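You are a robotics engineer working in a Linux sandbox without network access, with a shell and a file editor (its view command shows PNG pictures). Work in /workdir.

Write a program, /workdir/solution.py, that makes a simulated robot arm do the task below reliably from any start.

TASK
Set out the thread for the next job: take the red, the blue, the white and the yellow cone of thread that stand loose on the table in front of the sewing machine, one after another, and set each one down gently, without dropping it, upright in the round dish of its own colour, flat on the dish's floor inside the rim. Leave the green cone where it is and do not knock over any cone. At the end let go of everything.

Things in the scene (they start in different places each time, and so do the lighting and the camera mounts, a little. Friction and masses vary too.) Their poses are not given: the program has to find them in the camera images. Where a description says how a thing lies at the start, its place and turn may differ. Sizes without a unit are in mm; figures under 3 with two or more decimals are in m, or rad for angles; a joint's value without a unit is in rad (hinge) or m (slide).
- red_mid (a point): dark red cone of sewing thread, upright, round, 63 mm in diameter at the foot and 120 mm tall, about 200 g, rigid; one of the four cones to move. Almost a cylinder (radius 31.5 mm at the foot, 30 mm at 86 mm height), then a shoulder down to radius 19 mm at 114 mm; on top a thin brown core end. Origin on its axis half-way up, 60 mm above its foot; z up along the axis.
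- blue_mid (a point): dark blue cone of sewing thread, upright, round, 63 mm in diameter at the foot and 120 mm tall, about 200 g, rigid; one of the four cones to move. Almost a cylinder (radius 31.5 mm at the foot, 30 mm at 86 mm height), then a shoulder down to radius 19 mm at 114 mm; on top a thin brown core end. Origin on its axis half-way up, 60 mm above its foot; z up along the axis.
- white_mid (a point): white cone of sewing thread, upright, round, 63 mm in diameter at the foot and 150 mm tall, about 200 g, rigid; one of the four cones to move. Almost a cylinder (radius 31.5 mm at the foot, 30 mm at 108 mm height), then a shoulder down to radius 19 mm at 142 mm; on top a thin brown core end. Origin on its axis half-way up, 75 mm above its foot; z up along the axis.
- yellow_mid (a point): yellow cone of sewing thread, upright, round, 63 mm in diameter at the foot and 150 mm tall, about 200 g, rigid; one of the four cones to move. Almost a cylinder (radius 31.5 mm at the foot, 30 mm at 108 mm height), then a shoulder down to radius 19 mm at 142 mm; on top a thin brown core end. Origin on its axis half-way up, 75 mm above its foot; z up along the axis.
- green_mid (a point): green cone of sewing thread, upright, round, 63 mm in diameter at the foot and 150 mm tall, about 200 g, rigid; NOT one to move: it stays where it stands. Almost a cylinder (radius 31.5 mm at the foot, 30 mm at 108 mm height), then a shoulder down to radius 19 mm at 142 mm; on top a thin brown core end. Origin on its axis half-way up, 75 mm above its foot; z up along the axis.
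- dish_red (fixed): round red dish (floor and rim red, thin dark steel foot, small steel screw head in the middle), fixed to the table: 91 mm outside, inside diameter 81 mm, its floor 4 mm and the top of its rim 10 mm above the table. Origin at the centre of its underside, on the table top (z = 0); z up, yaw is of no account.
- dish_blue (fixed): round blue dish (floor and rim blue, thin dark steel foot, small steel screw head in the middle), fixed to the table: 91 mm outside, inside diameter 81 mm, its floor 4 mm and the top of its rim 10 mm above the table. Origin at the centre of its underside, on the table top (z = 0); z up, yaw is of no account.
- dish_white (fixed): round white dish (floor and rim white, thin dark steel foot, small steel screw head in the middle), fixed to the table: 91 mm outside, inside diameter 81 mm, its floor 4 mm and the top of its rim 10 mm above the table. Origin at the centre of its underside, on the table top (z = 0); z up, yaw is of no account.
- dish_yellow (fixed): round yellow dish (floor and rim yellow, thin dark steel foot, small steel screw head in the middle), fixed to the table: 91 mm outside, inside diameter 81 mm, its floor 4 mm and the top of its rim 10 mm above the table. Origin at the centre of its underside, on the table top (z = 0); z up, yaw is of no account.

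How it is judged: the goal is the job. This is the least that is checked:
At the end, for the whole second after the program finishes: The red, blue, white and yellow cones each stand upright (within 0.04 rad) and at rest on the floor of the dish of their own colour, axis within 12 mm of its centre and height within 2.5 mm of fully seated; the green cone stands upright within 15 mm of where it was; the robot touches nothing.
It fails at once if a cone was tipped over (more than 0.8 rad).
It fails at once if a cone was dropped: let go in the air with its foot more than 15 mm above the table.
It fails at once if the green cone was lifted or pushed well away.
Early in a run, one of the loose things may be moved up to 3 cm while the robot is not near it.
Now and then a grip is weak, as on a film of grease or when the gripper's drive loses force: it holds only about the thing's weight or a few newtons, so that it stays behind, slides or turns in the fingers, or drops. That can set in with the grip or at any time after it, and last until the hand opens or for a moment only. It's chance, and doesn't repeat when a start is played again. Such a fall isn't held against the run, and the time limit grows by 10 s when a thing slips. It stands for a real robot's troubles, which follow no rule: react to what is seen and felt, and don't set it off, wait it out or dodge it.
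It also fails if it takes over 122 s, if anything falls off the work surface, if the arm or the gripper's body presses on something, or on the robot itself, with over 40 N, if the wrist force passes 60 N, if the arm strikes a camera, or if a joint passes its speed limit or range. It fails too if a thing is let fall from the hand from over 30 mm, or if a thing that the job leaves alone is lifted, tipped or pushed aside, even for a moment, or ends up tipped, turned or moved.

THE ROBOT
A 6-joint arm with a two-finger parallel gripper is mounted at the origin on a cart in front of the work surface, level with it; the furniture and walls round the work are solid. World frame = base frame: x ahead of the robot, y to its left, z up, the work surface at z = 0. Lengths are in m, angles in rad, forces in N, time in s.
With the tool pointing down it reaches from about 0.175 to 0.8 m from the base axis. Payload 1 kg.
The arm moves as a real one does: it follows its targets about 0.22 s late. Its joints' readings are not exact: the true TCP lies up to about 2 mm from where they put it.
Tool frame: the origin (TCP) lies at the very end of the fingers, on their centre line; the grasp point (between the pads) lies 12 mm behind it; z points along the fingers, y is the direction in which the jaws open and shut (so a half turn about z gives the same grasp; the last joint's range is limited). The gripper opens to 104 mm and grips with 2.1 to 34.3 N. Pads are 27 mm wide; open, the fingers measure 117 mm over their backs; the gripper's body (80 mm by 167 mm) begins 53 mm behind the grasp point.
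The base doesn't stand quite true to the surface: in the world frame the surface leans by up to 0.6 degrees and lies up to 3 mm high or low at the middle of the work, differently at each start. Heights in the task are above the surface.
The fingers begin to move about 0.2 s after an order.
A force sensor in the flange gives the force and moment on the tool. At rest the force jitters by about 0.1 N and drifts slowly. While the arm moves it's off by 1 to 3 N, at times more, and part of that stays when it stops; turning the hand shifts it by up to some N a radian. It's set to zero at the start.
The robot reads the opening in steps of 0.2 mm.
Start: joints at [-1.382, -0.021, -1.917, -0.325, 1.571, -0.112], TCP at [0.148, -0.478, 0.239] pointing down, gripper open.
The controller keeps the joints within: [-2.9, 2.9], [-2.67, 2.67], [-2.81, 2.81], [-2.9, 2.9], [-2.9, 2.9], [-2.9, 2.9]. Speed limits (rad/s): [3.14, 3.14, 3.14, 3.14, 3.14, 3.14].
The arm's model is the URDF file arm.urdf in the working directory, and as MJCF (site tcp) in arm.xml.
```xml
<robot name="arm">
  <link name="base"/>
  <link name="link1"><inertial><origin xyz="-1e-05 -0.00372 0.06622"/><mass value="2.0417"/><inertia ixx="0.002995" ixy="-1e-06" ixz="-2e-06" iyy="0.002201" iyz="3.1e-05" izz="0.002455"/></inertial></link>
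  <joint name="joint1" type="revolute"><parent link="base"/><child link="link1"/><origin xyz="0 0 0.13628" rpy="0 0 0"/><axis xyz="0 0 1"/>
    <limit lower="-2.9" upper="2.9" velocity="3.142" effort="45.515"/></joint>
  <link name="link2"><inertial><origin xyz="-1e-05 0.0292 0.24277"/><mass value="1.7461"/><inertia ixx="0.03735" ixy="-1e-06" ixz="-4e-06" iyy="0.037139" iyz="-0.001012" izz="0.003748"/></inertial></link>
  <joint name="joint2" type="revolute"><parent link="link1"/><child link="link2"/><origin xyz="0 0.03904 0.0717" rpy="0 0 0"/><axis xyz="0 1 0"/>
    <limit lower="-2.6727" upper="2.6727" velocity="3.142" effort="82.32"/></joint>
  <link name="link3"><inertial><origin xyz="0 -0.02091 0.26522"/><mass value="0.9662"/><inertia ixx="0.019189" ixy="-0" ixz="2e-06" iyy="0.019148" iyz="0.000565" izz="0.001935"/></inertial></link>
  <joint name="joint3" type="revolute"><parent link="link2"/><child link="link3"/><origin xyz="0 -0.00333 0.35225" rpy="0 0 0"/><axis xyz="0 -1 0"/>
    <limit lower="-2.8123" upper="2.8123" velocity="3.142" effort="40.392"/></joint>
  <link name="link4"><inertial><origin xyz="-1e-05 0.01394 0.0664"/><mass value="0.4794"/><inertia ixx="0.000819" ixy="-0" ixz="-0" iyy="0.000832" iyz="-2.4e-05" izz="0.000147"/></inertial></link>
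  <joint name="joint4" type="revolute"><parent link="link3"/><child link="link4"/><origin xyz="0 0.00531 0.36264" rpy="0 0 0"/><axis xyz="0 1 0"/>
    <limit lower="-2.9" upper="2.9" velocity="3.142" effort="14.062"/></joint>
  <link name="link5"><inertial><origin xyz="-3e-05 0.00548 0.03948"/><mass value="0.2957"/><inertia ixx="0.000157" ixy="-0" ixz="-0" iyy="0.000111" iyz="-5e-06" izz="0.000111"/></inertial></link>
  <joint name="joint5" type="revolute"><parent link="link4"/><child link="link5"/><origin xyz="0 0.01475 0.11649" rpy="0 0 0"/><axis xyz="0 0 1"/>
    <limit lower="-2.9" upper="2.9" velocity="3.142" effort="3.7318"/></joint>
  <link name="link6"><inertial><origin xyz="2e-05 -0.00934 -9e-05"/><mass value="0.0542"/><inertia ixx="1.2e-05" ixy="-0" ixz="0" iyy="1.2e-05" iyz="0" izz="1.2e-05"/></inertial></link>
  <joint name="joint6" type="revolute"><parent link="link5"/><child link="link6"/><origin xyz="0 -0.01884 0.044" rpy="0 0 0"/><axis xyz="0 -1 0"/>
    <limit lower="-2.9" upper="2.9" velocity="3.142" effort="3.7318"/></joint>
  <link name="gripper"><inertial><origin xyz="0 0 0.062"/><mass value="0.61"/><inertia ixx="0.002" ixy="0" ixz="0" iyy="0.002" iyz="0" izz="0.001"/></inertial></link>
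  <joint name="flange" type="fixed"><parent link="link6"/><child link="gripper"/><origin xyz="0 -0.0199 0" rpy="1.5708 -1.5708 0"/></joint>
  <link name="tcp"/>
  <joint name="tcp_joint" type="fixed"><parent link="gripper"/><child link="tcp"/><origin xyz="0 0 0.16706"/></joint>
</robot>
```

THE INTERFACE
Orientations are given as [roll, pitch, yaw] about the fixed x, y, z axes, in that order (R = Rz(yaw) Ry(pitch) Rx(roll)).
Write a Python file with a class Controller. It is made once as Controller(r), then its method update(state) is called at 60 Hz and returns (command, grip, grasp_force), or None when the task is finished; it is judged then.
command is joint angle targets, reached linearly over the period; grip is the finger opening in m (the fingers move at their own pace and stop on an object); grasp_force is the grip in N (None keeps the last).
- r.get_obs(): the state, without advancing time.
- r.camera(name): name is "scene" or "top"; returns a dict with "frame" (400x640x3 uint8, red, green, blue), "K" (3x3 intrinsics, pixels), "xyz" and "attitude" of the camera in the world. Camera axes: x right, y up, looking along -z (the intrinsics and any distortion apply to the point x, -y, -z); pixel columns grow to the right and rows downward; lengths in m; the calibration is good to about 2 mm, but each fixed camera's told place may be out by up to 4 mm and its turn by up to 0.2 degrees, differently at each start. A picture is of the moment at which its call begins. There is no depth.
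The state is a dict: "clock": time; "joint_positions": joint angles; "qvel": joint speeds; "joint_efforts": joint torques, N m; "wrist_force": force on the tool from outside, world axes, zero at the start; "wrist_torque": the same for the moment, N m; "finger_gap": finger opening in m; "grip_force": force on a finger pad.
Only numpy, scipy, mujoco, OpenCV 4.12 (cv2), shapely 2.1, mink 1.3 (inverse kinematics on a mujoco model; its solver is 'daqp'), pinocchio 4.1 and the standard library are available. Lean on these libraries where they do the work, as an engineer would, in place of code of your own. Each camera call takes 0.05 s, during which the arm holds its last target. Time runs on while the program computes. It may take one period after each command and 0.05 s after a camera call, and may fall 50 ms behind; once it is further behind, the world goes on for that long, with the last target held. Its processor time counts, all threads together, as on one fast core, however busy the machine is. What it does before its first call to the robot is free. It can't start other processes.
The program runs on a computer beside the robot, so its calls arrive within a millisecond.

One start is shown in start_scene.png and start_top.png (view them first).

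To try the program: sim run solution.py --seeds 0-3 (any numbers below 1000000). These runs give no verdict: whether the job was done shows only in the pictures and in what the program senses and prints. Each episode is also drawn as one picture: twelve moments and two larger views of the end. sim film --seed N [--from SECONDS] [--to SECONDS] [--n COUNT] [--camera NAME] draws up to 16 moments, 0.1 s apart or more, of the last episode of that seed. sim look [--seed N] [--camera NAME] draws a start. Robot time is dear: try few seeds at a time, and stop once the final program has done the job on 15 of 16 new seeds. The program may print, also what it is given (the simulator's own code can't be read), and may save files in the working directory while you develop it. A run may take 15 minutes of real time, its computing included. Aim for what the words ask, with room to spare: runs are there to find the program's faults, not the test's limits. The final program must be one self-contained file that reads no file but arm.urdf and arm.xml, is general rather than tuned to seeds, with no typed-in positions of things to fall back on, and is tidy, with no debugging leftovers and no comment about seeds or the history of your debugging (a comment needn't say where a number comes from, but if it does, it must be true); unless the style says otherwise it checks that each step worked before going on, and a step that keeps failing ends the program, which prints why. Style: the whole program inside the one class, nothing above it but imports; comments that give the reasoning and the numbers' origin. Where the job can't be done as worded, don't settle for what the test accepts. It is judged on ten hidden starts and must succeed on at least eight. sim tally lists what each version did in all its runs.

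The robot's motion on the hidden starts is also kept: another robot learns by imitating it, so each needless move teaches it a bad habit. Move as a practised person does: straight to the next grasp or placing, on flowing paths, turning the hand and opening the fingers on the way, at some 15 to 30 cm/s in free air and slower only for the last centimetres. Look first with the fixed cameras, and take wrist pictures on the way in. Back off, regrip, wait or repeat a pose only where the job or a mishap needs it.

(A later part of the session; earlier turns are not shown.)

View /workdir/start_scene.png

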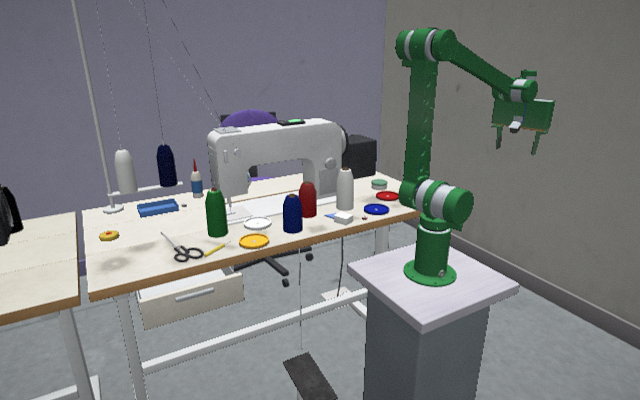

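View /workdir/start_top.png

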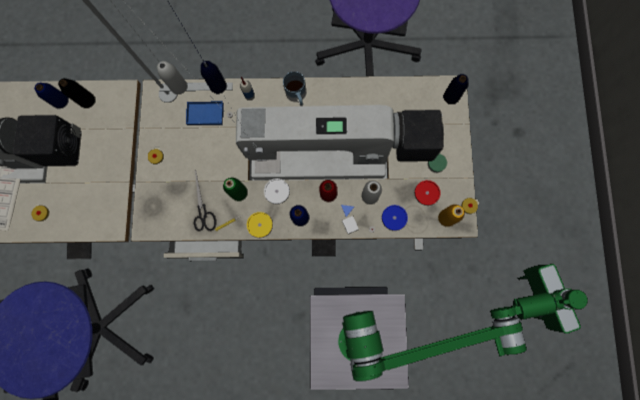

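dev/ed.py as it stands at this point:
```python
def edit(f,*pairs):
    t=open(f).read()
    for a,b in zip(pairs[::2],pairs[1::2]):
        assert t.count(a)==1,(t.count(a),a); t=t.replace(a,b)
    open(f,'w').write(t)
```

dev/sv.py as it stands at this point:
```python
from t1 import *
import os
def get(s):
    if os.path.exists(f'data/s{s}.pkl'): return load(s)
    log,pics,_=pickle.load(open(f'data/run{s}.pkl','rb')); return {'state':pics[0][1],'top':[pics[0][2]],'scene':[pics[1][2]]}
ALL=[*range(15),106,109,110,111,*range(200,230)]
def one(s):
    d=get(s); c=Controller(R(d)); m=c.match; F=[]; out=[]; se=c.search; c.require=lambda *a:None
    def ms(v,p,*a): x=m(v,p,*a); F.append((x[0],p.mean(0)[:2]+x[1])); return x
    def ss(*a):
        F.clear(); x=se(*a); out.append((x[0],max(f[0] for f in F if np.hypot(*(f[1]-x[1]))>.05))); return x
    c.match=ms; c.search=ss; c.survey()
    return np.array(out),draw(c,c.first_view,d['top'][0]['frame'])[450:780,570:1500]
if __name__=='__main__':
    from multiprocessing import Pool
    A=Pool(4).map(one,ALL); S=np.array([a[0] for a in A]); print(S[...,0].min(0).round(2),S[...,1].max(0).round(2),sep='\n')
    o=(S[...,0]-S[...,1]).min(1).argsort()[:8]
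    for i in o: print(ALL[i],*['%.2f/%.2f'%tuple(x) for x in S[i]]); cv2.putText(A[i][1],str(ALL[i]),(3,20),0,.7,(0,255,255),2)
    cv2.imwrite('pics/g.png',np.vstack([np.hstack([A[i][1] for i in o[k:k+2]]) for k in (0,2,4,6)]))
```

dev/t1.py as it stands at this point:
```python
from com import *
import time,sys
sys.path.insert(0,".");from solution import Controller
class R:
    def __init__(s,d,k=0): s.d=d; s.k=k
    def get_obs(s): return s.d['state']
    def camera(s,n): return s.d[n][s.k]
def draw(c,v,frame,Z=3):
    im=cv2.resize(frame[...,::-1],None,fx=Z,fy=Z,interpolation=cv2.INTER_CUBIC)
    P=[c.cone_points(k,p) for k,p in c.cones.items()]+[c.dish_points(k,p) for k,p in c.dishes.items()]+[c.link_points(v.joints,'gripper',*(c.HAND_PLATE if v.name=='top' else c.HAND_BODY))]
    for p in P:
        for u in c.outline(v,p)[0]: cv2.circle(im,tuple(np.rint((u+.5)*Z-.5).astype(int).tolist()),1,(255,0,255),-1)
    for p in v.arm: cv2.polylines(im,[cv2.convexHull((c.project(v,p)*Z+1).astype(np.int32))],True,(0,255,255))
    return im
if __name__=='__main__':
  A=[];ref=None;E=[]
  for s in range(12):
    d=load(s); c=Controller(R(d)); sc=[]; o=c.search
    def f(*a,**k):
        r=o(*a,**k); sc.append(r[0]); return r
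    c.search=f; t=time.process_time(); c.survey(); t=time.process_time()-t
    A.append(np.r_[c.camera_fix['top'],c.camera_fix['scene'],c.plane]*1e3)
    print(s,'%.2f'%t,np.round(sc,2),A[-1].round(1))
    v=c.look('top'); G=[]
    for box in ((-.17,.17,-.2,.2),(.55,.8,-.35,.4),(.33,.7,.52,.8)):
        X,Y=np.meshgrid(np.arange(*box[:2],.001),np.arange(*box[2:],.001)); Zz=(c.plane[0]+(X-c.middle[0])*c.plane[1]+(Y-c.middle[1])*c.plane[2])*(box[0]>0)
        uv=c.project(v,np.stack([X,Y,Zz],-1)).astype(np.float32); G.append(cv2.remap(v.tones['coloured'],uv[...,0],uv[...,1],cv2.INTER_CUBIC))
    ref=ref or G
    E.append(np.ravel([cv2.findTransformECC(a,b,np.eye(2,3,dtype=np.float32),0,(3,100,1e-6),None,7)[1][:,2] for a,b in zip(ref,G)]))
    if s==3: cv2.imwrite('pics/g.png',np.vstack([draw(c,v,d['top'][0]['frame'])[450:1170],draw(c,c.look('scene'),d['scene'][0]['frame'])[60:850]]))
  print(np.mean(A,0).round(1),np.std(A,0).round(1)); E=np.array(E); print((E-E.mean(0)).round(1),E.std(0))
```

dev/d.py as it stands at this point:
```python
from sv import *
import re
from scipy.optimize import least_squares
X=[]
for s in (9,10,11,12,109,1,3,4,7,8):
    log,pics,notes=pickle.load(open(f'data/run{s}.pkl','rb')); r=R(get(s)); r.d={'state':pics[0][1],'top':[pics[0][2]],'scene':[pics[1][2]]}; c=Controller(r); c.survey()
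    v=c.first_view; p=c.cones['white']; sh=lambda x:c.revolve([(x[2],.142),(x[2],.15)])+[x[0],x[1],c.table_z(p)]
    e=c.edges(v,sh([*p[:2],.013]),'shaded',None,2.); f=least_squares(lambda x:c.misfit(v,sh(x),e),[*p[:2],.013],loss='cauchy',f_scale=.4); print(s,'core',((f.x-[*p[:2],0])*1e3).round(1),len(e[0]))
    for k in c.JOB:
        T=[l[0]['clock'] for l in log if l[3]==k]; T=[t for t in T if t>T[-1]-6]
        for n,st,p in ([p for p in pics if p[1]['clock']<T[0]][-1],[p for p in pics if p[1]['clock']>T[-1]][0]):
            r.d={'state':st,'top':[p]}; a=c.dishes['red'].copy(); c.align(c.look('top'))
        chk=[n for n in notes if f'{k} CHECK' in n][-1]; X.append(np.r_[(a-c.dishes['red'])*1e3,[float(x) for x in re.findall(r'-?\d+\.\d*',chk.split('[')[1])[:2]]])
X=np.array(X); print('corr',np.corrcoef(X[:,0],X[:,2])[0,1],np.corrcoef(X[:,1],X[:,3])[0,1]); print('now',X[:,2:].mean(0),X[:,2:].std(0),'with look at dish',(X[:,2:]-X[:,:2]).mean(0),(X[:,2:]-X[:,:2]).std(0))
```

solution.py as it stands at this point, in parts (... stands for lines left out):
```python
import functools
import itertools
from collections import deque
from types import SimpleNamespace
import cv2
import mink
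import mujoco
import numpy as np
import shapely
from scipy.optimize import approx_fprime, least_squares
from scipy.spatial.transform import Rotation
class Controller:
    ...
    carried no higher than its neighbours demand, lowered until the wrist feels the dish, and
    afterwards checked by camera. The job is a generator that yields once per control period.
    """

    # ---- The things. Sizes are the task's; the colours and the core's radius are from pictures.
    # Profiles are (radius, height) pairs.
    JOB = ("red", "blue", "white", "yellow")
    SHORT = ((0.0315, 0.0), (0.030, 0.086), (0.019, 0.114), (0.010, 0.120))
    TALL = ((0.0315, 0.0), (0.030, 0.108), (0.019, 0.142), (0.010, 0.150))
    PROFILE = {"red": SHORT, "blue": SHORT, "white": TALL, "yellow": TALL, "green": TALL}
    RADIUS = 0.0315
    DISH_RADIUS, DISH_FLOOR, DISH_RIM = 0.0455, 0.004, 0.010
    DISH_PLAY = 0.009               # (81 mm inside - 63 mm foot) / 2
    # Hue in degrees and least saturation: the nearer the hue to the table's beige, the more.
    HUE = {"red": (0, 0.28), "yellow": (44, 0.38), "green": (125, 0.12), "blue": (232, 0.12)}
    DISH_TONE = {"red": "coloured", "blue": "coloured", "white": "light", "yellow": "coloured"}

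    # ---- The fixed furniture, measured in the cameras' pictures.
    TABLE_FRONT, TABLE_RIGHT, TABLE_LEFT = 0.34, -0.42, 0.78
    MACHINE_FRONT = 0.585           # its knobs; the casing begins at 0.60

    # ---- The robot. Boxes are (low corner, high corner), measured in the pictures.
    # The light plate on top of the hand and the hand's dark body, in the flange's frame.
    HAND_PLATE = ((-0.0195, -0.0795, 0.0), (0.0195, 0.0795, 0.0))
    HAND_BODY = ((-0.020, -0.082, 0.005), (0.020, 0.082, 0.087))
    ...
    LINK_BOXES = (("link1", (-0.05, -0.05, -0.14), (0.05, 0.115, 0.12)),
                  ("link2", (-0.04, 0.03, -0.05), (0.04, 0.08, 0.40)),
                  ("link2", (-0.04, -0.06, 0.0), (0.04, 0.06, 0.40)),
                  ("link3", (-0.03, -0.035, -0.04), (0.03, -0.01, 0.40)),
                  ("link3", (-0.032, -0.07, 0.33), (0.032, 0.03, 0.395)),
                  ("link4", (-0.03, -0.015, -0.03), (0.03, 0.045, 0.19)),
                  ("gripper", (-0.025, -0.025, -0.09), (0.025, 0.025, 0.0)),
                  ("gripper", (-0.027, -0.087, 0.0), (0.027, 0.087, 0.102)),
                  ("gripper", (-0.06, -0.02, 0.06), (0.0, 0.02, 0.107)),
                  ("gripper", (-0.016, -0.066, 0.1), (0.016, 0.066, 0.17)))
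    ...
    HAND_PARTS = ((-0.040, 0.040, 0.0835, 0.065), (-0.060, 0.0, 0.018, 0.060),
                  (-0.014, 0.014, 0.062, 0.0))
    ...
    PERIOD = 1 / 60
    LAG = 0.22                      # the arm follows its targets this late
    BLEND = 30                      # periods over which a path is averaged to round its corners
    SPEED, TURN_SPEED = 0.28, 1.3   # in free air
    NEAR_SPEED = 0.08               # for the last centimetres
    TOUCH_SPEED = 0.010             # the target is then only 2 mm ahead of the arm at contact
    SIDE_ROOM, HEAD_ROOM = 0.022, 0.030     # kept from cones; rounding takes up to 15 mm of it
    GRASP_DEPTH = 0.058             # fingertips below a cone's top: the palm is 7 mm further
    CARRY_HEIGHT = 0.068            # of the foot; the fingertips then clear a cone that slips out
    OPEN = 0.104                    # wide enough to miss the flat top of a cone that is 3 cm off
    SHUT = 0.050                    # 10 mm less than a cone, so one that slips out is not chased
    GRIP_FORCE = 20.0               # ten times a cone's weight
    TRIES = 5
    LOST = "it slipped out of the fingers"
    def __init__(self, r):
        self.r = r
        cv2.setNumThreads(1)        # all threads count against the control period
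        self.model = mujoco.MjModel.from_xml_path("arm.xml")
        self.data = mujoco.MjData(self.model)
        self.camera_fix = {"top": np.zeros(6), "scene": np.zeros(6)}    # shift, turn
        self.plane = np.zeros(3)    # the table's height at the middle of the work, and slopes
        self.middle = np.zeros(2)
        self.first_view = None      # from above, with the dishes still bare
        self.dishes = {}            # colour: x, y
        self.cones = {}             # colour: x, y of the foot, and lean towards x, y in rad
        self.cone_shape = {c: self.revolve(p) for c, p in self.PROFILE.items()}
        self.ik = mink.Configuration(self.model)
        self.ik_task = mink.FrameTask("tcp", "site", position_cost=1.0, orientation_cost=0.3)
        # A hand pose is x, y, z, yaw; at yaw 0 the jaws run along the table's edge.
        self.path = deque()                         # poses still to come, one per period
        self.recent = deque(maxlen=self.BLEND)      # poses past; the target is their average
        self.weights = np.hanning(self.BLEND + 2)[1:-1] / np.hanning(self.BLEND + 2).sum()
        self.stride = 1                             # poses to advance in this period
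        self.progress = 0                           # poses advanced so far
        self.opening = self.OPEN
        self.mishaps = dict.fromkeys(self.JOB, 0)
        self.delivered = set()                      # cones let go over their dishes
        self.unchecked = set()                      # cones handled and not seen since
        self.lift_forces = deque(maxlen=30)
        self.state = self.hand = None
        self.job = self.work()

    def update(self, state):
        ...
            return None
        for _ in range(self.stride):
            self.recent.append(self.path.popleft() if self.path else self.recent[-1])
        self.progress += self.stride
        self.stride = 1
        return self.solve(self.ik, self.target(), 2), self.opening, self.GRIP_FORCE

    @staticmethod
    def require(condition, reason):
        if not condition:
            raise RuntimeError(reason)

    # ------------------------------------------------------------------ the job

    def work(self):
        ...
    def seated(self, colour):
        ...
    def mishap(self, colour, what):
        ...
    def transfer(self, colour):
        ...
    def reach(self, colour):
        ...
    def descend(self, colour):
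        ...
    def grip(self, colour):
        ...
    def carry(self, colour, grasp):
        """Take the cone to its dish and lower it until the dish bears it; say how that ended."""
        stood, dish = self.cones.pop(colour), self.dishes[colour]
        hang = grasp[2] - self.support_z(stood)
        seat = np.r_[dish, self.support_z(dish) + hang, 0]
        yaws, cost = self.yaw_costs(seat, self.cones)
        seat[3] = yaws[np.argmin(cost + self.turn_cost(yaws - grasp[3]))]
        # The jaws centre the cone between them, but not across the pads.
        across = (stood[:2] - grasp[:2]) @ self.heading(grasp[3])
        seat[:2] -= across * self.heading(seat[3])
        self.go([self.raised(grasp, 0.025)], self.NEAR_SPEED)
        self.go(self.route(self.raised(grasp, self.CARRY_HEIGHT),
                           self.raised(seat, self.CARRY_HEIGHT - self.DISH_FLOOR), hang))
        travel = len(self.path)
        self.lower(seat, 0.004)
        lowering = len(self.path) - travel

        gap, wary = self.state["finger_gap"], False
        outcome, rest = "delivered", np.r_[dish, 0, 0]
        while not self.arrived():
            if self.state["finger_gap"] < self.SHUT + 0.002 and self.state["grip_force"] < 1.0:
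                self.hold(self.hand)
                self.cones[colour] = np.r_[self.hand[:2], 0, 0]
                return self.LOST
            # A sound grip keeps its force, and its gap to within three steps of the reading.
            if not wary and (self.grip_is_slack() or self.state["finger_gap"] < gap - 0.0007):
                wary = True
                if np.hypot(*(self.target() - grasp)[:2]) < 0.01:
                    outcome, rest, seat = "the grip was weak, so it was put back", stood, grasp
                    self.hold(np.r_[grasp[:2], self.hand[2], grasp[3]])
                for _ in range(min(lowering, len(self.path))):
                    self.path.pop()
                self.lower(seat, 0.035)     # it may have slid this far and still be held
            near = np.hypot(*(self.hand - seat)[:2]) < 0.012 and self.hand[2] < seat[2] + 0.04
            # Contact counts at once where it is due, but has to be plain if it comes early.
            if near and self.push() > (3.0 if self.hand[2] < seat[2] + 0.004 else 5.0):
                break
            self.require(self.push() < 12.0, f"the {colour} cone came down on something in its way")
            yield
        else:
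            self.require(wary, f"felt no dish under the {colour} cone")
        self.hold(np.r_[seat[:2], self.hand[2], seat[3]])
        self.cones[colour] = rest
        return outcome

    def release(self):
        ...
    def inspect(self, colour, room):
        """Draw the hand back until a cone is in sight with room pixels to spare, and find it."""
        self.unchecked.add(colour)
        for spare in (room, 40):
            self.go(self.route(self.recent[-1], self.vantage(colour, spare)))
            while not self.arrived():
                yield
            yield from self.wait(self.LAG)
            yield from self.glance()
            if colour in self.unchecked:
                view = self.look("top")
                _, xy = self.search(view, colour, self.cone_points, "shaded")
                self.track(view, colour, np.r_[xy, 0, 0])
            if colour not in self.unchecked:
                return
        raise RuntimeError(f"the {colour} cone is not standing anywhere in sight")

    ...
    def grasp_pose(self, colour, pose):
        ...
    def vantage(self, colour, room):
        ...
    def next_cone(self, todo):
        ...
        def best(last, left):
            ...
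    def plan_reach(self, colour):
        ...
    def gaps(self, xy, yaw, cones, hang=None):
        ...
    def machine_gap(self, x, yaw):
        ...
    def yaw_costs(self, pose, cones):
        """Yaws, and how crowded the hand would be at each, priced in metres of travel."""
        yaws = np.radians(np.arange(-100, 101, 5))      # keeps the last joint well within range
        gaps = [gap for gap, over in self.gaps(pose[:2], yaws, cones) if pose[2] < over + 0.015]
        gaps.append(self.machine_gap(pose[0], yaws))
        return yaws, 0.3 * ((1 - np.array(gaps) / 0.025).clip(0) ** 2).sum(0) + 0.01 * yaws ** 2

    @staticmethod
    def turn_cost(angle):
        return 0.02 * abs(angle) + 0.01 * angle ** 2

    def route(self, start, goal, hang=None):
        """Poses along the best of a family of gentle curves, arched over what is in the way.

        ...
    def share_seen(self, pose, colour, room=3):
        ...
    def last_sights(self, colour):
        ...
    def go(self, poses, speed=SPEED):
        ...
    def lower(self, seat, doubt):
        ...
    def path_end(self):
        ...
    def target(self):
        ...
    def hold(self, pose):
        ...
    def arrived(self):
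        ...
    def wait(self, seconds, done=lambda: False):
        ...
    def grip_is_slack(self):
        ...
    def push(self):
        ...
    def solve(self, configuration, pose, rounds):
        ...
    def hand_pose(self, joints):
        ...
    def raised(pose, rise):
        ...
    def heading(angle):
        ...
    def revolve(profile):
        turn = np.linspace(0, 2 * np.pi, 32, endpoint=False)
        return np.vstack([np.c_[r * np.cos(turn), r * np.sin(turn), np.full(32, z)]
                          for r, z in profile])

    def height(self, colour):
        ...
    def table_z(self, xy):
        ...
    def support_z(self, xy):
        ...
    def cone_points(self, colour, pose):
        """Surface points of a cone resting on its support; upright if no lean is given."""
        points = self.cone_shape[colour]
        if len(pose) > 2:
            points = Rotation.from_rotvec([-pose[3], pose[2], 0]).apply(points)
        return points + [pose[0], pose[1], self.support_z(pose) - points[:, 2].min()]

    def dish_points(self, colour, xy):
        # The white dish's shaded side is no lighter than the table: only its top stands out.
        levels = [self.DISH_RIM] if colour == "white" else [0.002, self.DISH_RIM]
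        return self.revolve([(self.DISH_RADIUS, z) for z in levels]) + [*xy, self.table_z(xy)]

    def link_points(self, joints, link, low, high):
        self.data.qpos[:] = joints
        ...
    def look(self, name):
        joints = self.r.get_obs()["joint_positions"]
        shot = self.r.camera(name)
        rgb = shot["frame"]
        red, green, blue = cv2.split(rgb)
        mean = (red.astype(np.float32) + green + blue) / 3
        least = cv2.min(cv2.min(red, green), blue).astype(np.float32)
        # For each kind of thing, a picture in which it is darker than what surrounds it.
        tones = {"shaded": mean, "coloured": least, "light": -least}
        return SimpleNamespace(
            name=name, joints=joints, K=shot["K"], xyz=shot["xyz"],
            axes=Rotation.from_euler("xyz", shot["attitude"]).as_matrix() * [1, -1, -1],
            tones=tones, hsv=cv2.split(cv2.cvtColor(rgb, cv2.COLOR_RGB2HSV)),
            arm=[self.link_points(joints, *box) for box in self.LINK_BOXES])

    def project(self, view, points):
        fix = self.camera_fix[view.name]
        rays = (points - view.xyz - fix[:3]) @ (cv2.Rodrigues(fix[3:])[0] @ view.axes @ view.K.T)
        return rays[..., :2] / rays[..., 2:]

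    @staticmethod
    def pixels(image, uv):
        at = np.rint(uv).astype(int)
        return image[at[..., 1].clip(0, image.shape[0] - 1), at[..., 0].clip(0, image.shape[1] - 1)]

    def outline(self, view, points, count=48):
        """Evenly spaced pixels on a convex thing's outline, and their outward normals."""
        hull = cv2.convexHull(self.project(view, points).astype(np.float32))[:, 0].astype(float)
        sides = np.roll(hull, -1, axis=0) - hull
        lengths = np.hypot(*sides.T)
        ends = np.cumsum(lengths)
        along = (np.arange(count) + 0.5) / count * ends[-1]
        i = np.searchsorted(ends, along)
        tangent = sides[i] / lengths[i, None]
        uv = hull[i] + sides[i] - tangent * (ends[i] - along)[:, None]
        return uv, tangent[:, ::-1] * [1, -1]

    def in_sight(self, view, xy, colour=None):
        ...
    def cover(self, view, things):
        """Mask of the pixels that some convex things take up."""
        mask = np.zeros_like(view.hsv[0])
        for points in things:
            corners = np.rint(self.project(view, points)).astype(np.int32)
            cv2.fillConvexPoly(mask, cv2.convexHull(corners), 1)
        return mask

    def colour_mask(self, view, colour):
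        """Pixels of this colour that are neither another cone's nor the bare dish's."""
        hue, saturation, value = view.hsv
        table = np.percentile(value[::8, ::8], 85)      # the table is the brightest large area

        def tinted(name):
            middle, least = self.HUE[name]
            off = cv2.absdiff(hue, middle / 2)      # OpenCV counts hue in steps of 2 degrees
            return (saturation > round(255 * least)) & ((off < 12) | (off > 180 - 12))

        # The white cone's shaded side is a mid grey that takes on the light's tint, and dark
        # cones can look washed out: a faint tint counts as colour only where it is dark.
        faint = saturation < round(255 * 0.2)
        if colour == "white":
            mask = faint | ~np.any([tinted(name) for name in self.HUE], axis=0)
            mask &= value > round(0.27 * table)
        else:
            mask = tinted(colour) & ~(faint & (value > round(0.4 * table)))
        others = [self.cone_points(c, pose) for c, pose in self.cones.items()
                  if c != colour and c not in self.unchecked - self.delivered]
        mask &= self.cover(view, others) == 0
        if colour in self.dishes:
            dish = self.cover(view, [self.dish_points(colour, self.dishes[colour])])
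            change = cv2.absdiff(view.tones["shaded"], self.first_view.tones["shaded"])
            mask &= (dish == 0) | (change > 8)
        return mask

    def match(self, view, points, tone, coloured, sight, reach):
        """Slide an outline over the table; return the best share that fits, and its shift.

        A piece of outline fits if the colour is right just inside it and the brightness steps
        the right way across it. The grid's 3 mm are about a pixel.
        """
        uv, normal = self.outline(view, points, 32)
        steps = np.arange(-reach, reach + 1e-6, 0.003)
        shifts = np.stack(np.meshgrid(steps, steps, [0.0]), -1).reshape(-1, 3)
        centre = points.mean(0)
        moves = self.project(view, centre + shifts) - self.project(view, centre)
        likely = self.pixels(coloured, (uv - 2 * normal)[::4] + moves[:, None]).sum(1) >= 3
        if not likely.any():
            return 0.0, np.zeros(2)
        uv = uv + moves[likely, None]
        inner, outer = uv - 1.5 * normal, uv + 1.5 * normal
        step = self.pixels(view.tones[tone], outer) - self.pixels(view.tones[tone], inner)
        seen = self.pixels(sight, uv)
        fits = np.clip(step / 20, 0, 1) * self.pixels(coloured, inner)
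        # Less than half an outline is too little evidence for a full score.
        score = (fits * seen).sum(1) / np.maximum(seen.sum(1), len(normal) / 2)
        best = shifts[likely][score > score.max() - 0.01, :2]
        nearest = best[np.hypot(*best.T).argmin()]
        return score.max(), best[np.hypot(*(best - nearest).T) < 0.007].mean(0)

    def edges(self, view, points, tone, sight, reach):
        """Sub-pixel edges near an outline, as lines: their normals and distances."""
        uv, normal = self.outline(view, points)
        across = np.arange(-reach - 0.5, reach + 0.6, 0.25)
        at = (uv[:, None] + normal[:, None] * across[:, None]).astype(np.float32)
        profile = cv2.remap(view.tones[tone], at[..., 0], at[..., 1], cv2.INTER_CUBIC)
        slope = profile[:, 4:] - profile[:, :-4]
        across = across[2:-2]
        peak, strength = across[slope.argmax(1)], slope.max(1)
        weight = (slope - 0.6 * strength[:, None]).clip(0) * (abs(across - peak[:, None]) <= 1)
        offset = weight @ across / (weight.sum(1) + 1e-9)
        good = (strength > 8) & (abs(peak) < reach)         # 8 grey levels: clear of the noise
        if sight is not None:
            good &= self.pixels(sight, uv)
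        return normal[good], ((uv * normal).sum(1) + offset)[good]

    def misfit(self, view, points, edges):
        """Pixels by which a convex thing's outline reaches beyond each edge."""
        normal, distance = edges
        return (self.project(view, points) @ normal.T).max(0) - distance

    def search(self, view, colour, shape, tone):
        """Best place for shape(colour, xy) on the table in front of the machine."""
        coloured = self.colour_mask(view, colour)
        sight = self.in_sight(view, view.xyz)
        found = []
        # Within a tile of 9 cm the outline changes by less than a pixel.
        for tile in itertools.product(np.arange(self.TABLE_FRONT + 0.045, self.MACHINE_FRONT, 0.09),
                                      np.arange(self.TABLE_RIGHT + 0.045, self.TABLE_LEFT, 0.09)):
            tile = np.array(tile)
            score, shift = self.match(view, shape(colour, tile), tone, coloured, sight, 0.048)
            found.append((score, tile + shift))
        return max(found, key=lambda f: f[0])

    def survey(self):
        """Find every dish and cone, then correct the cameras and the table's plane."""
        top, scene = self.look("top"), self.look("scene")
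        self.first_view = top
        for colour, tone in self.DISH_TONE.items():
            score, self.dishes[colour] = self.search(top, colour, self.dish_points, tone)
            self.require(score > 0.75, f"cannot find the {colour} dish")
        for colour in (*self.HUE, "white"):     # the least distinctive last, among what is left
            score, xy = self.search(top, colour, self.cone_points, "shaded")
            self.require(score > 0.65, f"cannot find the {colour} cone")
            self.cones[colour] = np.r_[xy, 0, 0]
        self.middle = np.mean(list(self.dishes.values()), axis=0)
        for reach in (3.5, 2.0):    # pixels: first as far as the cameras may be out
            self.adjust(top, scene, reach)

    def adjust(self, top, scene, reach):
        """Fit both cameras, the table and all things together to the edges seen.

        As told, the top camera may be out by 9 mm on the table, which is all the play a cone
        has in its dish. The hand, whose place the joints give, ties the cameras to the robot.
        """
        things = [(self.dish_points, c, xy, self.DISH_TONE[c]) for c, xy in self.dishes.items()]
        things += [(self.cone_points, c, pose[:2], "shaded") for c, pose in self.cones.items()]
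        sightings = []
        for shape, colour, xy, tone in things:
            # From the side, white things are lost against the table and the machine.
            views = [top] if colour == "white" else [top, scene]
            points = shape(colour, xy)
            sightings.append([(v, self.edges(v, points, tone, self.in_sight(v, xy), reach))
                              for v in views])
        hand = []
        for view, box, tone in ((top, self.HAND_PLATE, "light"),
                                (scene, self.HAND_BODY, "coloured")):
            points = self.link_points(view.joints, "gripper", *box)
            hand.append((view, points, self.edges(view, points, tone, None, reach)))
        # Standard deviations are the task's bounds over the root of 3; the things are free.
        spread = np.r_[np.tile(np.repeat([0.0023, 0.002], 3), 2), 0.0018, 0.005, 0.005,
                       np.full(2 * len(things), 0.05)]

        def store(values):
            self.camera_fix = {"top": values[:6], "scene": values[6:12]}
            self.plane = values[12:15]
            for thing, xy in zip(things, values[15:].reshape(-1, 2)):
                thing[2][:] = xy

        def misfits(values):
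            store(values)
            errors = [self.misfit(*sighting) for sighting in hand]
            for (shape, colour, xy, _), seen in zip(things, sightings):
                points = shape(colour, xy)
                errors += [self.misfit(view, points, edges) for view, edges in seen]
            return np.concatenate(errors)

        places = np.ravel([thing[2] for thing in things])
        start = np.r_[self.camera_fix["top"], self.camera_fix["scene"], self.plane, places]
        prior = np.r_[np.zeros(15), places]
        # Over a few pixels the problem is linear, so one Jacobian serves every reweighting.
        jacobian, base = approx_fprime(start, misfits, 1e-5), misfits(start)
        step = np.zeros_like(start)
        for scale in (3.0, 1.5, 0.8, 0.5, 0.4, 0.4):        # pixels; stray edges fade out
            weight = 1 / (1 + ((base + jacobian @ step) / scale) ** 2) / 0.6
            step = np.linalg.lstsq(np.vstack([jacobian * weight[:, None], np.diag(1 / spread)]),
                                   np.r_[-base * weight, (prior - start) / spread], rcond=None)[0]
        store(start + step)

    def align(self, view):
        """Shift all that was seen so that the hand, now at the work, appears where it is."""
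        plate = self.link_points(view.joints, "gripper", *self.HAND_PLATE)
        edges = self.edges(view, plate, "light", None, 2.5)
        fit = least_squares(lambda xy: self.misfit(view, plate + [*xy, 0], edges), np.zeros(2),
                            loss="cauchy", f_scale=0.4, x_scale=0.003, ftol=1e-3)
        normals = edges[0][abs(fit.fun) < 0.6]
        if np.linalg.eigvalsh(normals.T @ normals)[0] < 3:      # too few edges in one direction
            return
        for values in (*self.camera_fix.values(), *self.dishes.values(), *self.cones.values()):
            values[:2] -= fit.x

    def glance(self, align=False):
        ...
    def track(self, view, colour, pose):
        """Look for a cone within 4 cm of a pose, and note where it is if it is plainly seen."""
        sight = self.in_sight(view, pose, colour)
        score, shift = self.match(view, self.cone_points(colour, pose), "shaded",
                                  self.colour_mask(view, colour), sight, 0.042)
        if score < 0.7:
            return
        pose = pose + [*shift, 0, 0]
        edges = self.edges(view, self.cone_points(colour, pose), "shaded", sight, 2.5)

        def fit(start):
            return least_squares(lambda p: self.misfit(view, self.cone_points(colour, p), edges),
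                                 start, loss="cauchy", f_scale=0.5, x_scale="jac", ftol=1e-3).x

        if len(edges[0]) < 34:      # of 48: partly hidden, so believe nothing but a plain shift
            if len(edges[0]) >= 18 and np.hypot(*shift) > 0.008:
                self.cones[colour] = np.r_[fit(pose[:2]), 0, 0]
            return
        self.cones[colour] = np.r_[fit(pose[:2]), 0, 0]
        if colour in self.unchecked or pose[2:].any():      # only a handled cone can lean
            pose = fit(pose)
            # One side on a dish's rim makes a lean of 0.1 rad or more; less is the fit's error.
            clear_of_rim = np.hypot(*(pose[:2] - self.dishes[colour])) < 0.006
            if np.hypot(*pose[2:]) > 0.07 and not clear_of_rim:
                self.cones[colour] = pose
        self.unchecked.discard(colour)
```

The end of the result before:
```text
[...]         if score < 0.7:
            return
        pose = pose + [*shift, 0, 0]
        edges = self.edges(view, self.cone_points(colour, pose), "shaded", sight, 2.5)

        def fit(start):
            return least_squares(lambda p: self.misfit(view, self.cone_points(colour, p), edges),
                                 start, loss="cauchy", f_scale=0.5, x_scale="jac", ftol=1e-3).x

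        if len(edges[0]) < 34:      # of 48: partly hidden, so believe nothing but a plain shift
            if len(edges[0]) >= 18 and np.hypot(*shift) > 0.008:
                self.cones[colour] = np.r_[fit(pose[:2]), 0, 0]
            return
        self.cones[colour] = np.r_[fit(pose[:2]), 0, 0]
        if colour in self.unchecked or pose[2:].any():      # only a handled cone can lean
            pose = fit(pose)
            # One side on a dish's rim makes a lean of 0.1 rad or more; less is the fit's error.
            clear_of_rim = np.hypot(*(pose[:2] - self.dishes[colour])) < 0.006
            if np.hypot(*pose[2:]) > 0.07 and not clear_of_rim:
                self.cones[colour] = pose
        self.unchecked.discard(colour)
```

```bash
cd /workdir; sed -i 's/X.append(np.r_\[/Q=[l[0]["joint_positions"][0] for l in log if l[0]["clock"] in (T[0],T[-1])]; S.append(Q[-1]-Q[0]); X.append(np.r_[/; s/^X=\[\]/X=[];S=[]/' dev/d.py; cat >> dev/d.py <<'E'
A=np.c_[np.clip(np.array(S)/.05,-1,1)]
for y in (X[:,3],X[:,1],X[:,3]-.5*X[:,1]): k=np.linalg.lstsq(A,y,rcond=None)[0]; print(k,y.std(),(y-A@k).std())
E
OMP_NUM_THREADS=1 python dev/d.py | tail -3
cat > dev/e8.py <<'E'
from ed import edit
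t=open('solution.py').read()
def between(a,b): return t[t.index(a):t.index(b)]
edit('solution.py',
'(0.019, 0.114), (0.010','(0.019, 0.114), (0.012, 0.114), (0.010','(0.019, 0.142), (0.010','(0.019, 0.142), (0.012, 0.142), (0.010',
between('    # Hue in degrees','\n    # ---- The fixed furn'),
'''    # Hue and its tolerance in degrees, and least saturation. Glare can wash the dark cones out
    # almost to grey, so only hues near the table's beige are asked for more than a tinge.
    HUE = {"red": (0, 22, 0.2), "yellow": (44, 22, 0.35),
           "green": (130, 40, 0.04), "blue": (232, 45, 0.04)}
    DISH_TONE = {"white": "light", "red": "coloured", "blue": "coloured", "yellow": "coloured"}
''',
'        self.first_view = None','        self.balance = np.ones(3)   # gains on red, green and blue that make the light white\n        self.first_view = None',
'''    def dish_points(self, colour, xy):
''','''    def cone_parts(self, colour, pose):
        """The convex parts of a cone whose outlines are looked for.

        Lit from the side, half the white cone melts into the table; its dark core end never does.
        """
        points = self.cone_points(colour, pose)
        return [points, points[-2 * self.FACETS:]] if colour == "white" else [points]

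    def dish_parts(self, colour, xy):
''',
'return self.revolve([(self.DISH_RADIUS, z) for z in levels]) + [*xy, self.table_z(xy)]','return [self.revolve([(self.DISH_RADIUS, z) for z in levels]) + [*xy, self.table_z(xy)]]',
'    @staticmethod\n    def revolve(profile):','    def revolve(self, profile):','np.pi, 32, endpoint','np.pi, self.FACETS, endpoint','np.full(32, z)','np.full_like(turn, z)',
'    RADIUS = 0.0315\n','    RADIUS = 0.0315\n    FACETS = 32                     # points that stand for a circle\n',
'tones=tones, hsv=cv2.split(cv2.cvtColor(rgb, cv2.COLOR_RGB2HSV)),','rgb=rgb, tones=tones, hsv=self.balanced_hsv(rgb),',
'    def project(self','''    def balanced_hsv(self, rgb):
        smooth = cv2.GaussianBlur(rgb.astype(np.float32), (3, 3), 0)
        return cv2.cvtColor(cv2.transform(smooth, np.diag(self.balance)), cv2.COLOR_RGB2HSV)

    def project(self''',
'np.zeros_like(view.hsv[0])','np.zeros(view.rgb.shape[:2], np.uint8)',
between('        hue, saturation, value = view.hsv','        others = [self.cone_points'),
'''        hue, saturation = view.hsv[..., 0], view.hsv[..., 1]
        if colour == "white":
            mask = saturation < self.HUE["yellow"][2]
        else:
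            middle, tolerance, least = self.HUE[colour]
            off = np.abs(hue - middle)
            mask = (saturation > least) & ((off < tolerance) | (off > 360 - tolerance))
''',
'[self.dish_points(colour, self.dishes[colour])]','self.dish_parts(colour, self.dishes[colour])',
between('    def match(','        best = shifts[likely]'),
'''    def match(self, view, parts, tone, coloured, sight, reach):
        """Slide a thing's outlines over the table; return the best share that fits, and its shift.

        A piece of outline fits if the brightness steps the right way across it. A place is only
        tried if it is mostly of the right colour. The grid's 3 mm are about a pixel.
        """
        uv, normal = np.hstack([self.outline(view, points, 32) for points in parts])
        steps = np.arange(-reach, reach + 1e-6, 0.003)
        shifts = np.stack(np.meshgrid(steps, steps, [0.0]), -1).reshape(-1, 3)
        centre = parts[-1].mean(0)
        moves = self.project(view, centre + shifts) - self.project(view, centre)
        within = (uv - 2.5 * normal)[:32:2] + moves[:, None]
        seen = self.pixels(sight, within)
        likely = (self.pixels(coloured, within) & seen).sum(1) > np.maximum(seen.sum(1) / 2, 4)
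        if not likely.any():
            return 0.0, np.zeros(2)
        uv = uv + moves[likely, None]
        inner, outer = uv - 1.5 * normal, uv + 1.5 * normal
        step = self.pixels(view.tones[tone], outer) - self.pixels(view.tones[tone], inner)
        seen = self.pixels(sight, uv)
        fits = np.clip(step / 20, 0, 1) * seen
        # Less than half an outline is too little evidence for a full score.
        score = fits.sum(1) / np.maximum(seen.sum(1), len(normal) / 2)
''',
'''    def edges(self, view, points, tone, sight, reach):
        """Sub-pixel edges near an outline, as lines: their normals and distances."""
        uv, normal = self.outline(view, points)
''','''    def edges(self, view, parts, tone, sight, reach):
        """Sub-pixel edges near a thing's outlines: each one's normal, distance and part."""
        uv, normal = np.hstack([self.outline(view, points, 48) for points in parts])
        part = np.repeat(np.arange(len(parts)), 48)
''','points, count=48','points, count',
'+ offset)[good]','+ offset)[good], part[good]',
between('    def misfit(','    def search('),
'''    def misfit(self, view, parts, edges):
        """Pixels by which a thing's outlines reach beyond their edges."""
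        normal, distance, part = edges
        extents = [(self.project(view, points) @ normal.T).max(0) for points in parts]
        return np.choose(part, extents) - distance

''',
between('            score, self.dishes[colour] = ','            self.cones[colour] = np.r_[xy, 0, 0]\n        self.middle'),
'''            score, xy = self.search(top, colour, self.dish_parts, tone)
            self.require(score > 0.65, f"cannot find the {colour} dish")
            self.dishes[colour] = xy
            if colour == "white":       # it shows the colour of the light
                white = np.median(top.rgb[self.cover(top, self.dish_parts(colour, xy)) > 0], axis=0)
                self.balance = white.mean() / white
                top.hsv = self.balanced_hsv(top.rgb)
        # The most distinctive first: each cone found is struck out for those that follow.
        for colour in ("red", "yellow", "green", "blue", "white"):
            score, xy = self.search(top, colour, self.cone_parts, "shaded")
            self.require(score > 0.65, f"cannot find the {colour} cone")
''',
'self.search(view, colour, self.cone_points','self.search(view, colour, self.cone_parts',
'[(self.dish_points, c','[(self.dish_parts, c','[(self.cone_points, c, pose[:2]','[(self.cone_parts, c, pose[:2]',
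'''            points = shape(colour, xy)
            sightings.append([(v, self.edges(v, points,''','''            parts = shape(colour, xy)
            sightings.append([(v, self.edges(v, parts,''',
'''            points = self.link_points(view.joints, "gripper", *box)
            hand.append((view, points, self.edges(view, points,''','''            parts = [self.link_points(view.joints, "gripper", *box)]
            hand.append((view, parts, self.edges(view, parts,''',
'''                points = shape(colour, xy)
                errors += [self.misfit(view, points,''','''                parts = shape(colour, xy)
                errors += [self.misfit(view, parts,''',
'self.edges(view, plate,','self.edges(view, [plate],','view, plate + [*xy, 0], edges','view, [plate + [*xy, 0]], edges',
t[t.index('        score, shift = self.match(view, self.cone_points(colour, pose)'):],
'''        score, shift = self.match(view, self.cone_parts(colour, pose), "shaded",
                                  self.colour_mask(view, colour), sight, 0.042)
        pose = pose + [*shift, 0, 0]
        parts = self.cone_parts(colour, pose)
        whole = self.pixels(sight, self.outline(view, parts[0], 32)[0]).mean() > 0.8
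        # Of a partly hidden cone, believe nothing but a plain shift.
        if score < 0.7 or not (whole or np.hypot(*shift) > 0.008):
            return
        edges = self.edges(view, parts, "shaded", sight, 2.5)
        if len(edges[0]) < 18:
            return

        def fit(start):
            return least_squares(lambda p: self.misfit(view, self.cone_parts(colour, p), edges),
                                 start, loss="cauchy", f_scale=0.5, x_scale="jac", ftol=1e-3).x

        self.cones[colour] = np.r_[fit(pose[:2]), 0, 0]
        if colour in self.may_lean:
            pose = fit(pose)
            # One side on a dish's rim makes a lean of 0.1 rad or more; less is the fit's error.
            clear_of_rim = np.hypot(*(pose[:2] - self.dishes[colour])) < 0.006
            if np.hypot(*pose[2:]) > 0.07 and not clear_of_rim:
                self.cones[colour] = pose
        if whole:
            self.unchecked.discard(colour)
''',
'        self.lift_forces = deque','        self.may_lean = set()                       # cones that fell, or touched down too high\n        self.lift_forces = deque',
'''        gap, wary = self''','''        self.may_lean.add(colour)
        gap, wary = self''',
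'''        self.cones[colour] = rest
''','''        self.cones[colour] = rest
        if self.hand[2] < seat[2] + 0.0025 and not wary:    # the rim would stop it 6 mm higher
            self.may_lean.remove(colour)
''')
edit('dev/t1.py','c.dish_points(k,p)','c.dish_parts(k,p)[0]','c.outline(v,p)[0]','c.outline(v,p,48)[0]')
E
python dev/e8.py; time OMP_NUM_THREADS=1 python dev/sv.py
```

View /workdir/pics/g.png

```text
[1.3456] 2.5324839584881875 2.1448427523662907
[0.4312] 0.8073438261104113 0.6839364187189396
[1.13] 2.287879965404864 1.9881952826093052
multiprocessing.pool.RemoteTraceback: 
"""
Traceback (most recent call last):
  File "/workdir/dev/sv.py", line 12, in one
    c.match=ms; c.search=ss; c.survey()
                             ~~~~~~~~^^
  File "/workdir/solution.py", line 684, in survey
    score, xy = self.search(top, colour, self.dish_parts, tone)
                ~~~~~~~~~~~^^^^^^^^^^^^^^^^^^^^^^^^^^^^^^^^^^^^
  File "/workdir/dev/sv.py", line 11, in ss
    F.clear(); x=se(*a); out.append((x[0],max(f[0] for f in F if np.hypot(*(f[1]-x[1]))>.05))); return x
                 ~~^^^^
  File "/workdir/solution.py", line 675, in search
    score, shift = self.match(view, shape(colour, tile), tone, coloured, sight, 0.048)
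                   ~~~~~~~~~~^^^^^^^^^^^^^^^^^^^^^^^^^^^^^^^^^^^^^^^^^^^^^^^^^^^^^^^^^
  File "/workdir/dev/sv.py", line 9, in ms
    def ms(v,p,*a): x=m(v,p,*a); F.append((x[0],p.mean(0)[:2]+x[1])); return x
                                                ^^^^^^
AttributeError: 'list' object has no attribute 'mean'
"""

The above exception was the direct cause of the following exception:

Traceback (most recent call last):
  File "/workdir/dev/sv.py", line 16, in <module>
    A=Pool(4).map(one,ALL); S=np.array([a[0] for a in A]); print(S[...,0].min(0).round(2),S[...,1].max(0).round(2),sep='\n')
AttributeError: 'list' object has no attribute 'mean'

real	0m1.070s
user	0m0.977s
sys	0m0.450s
```

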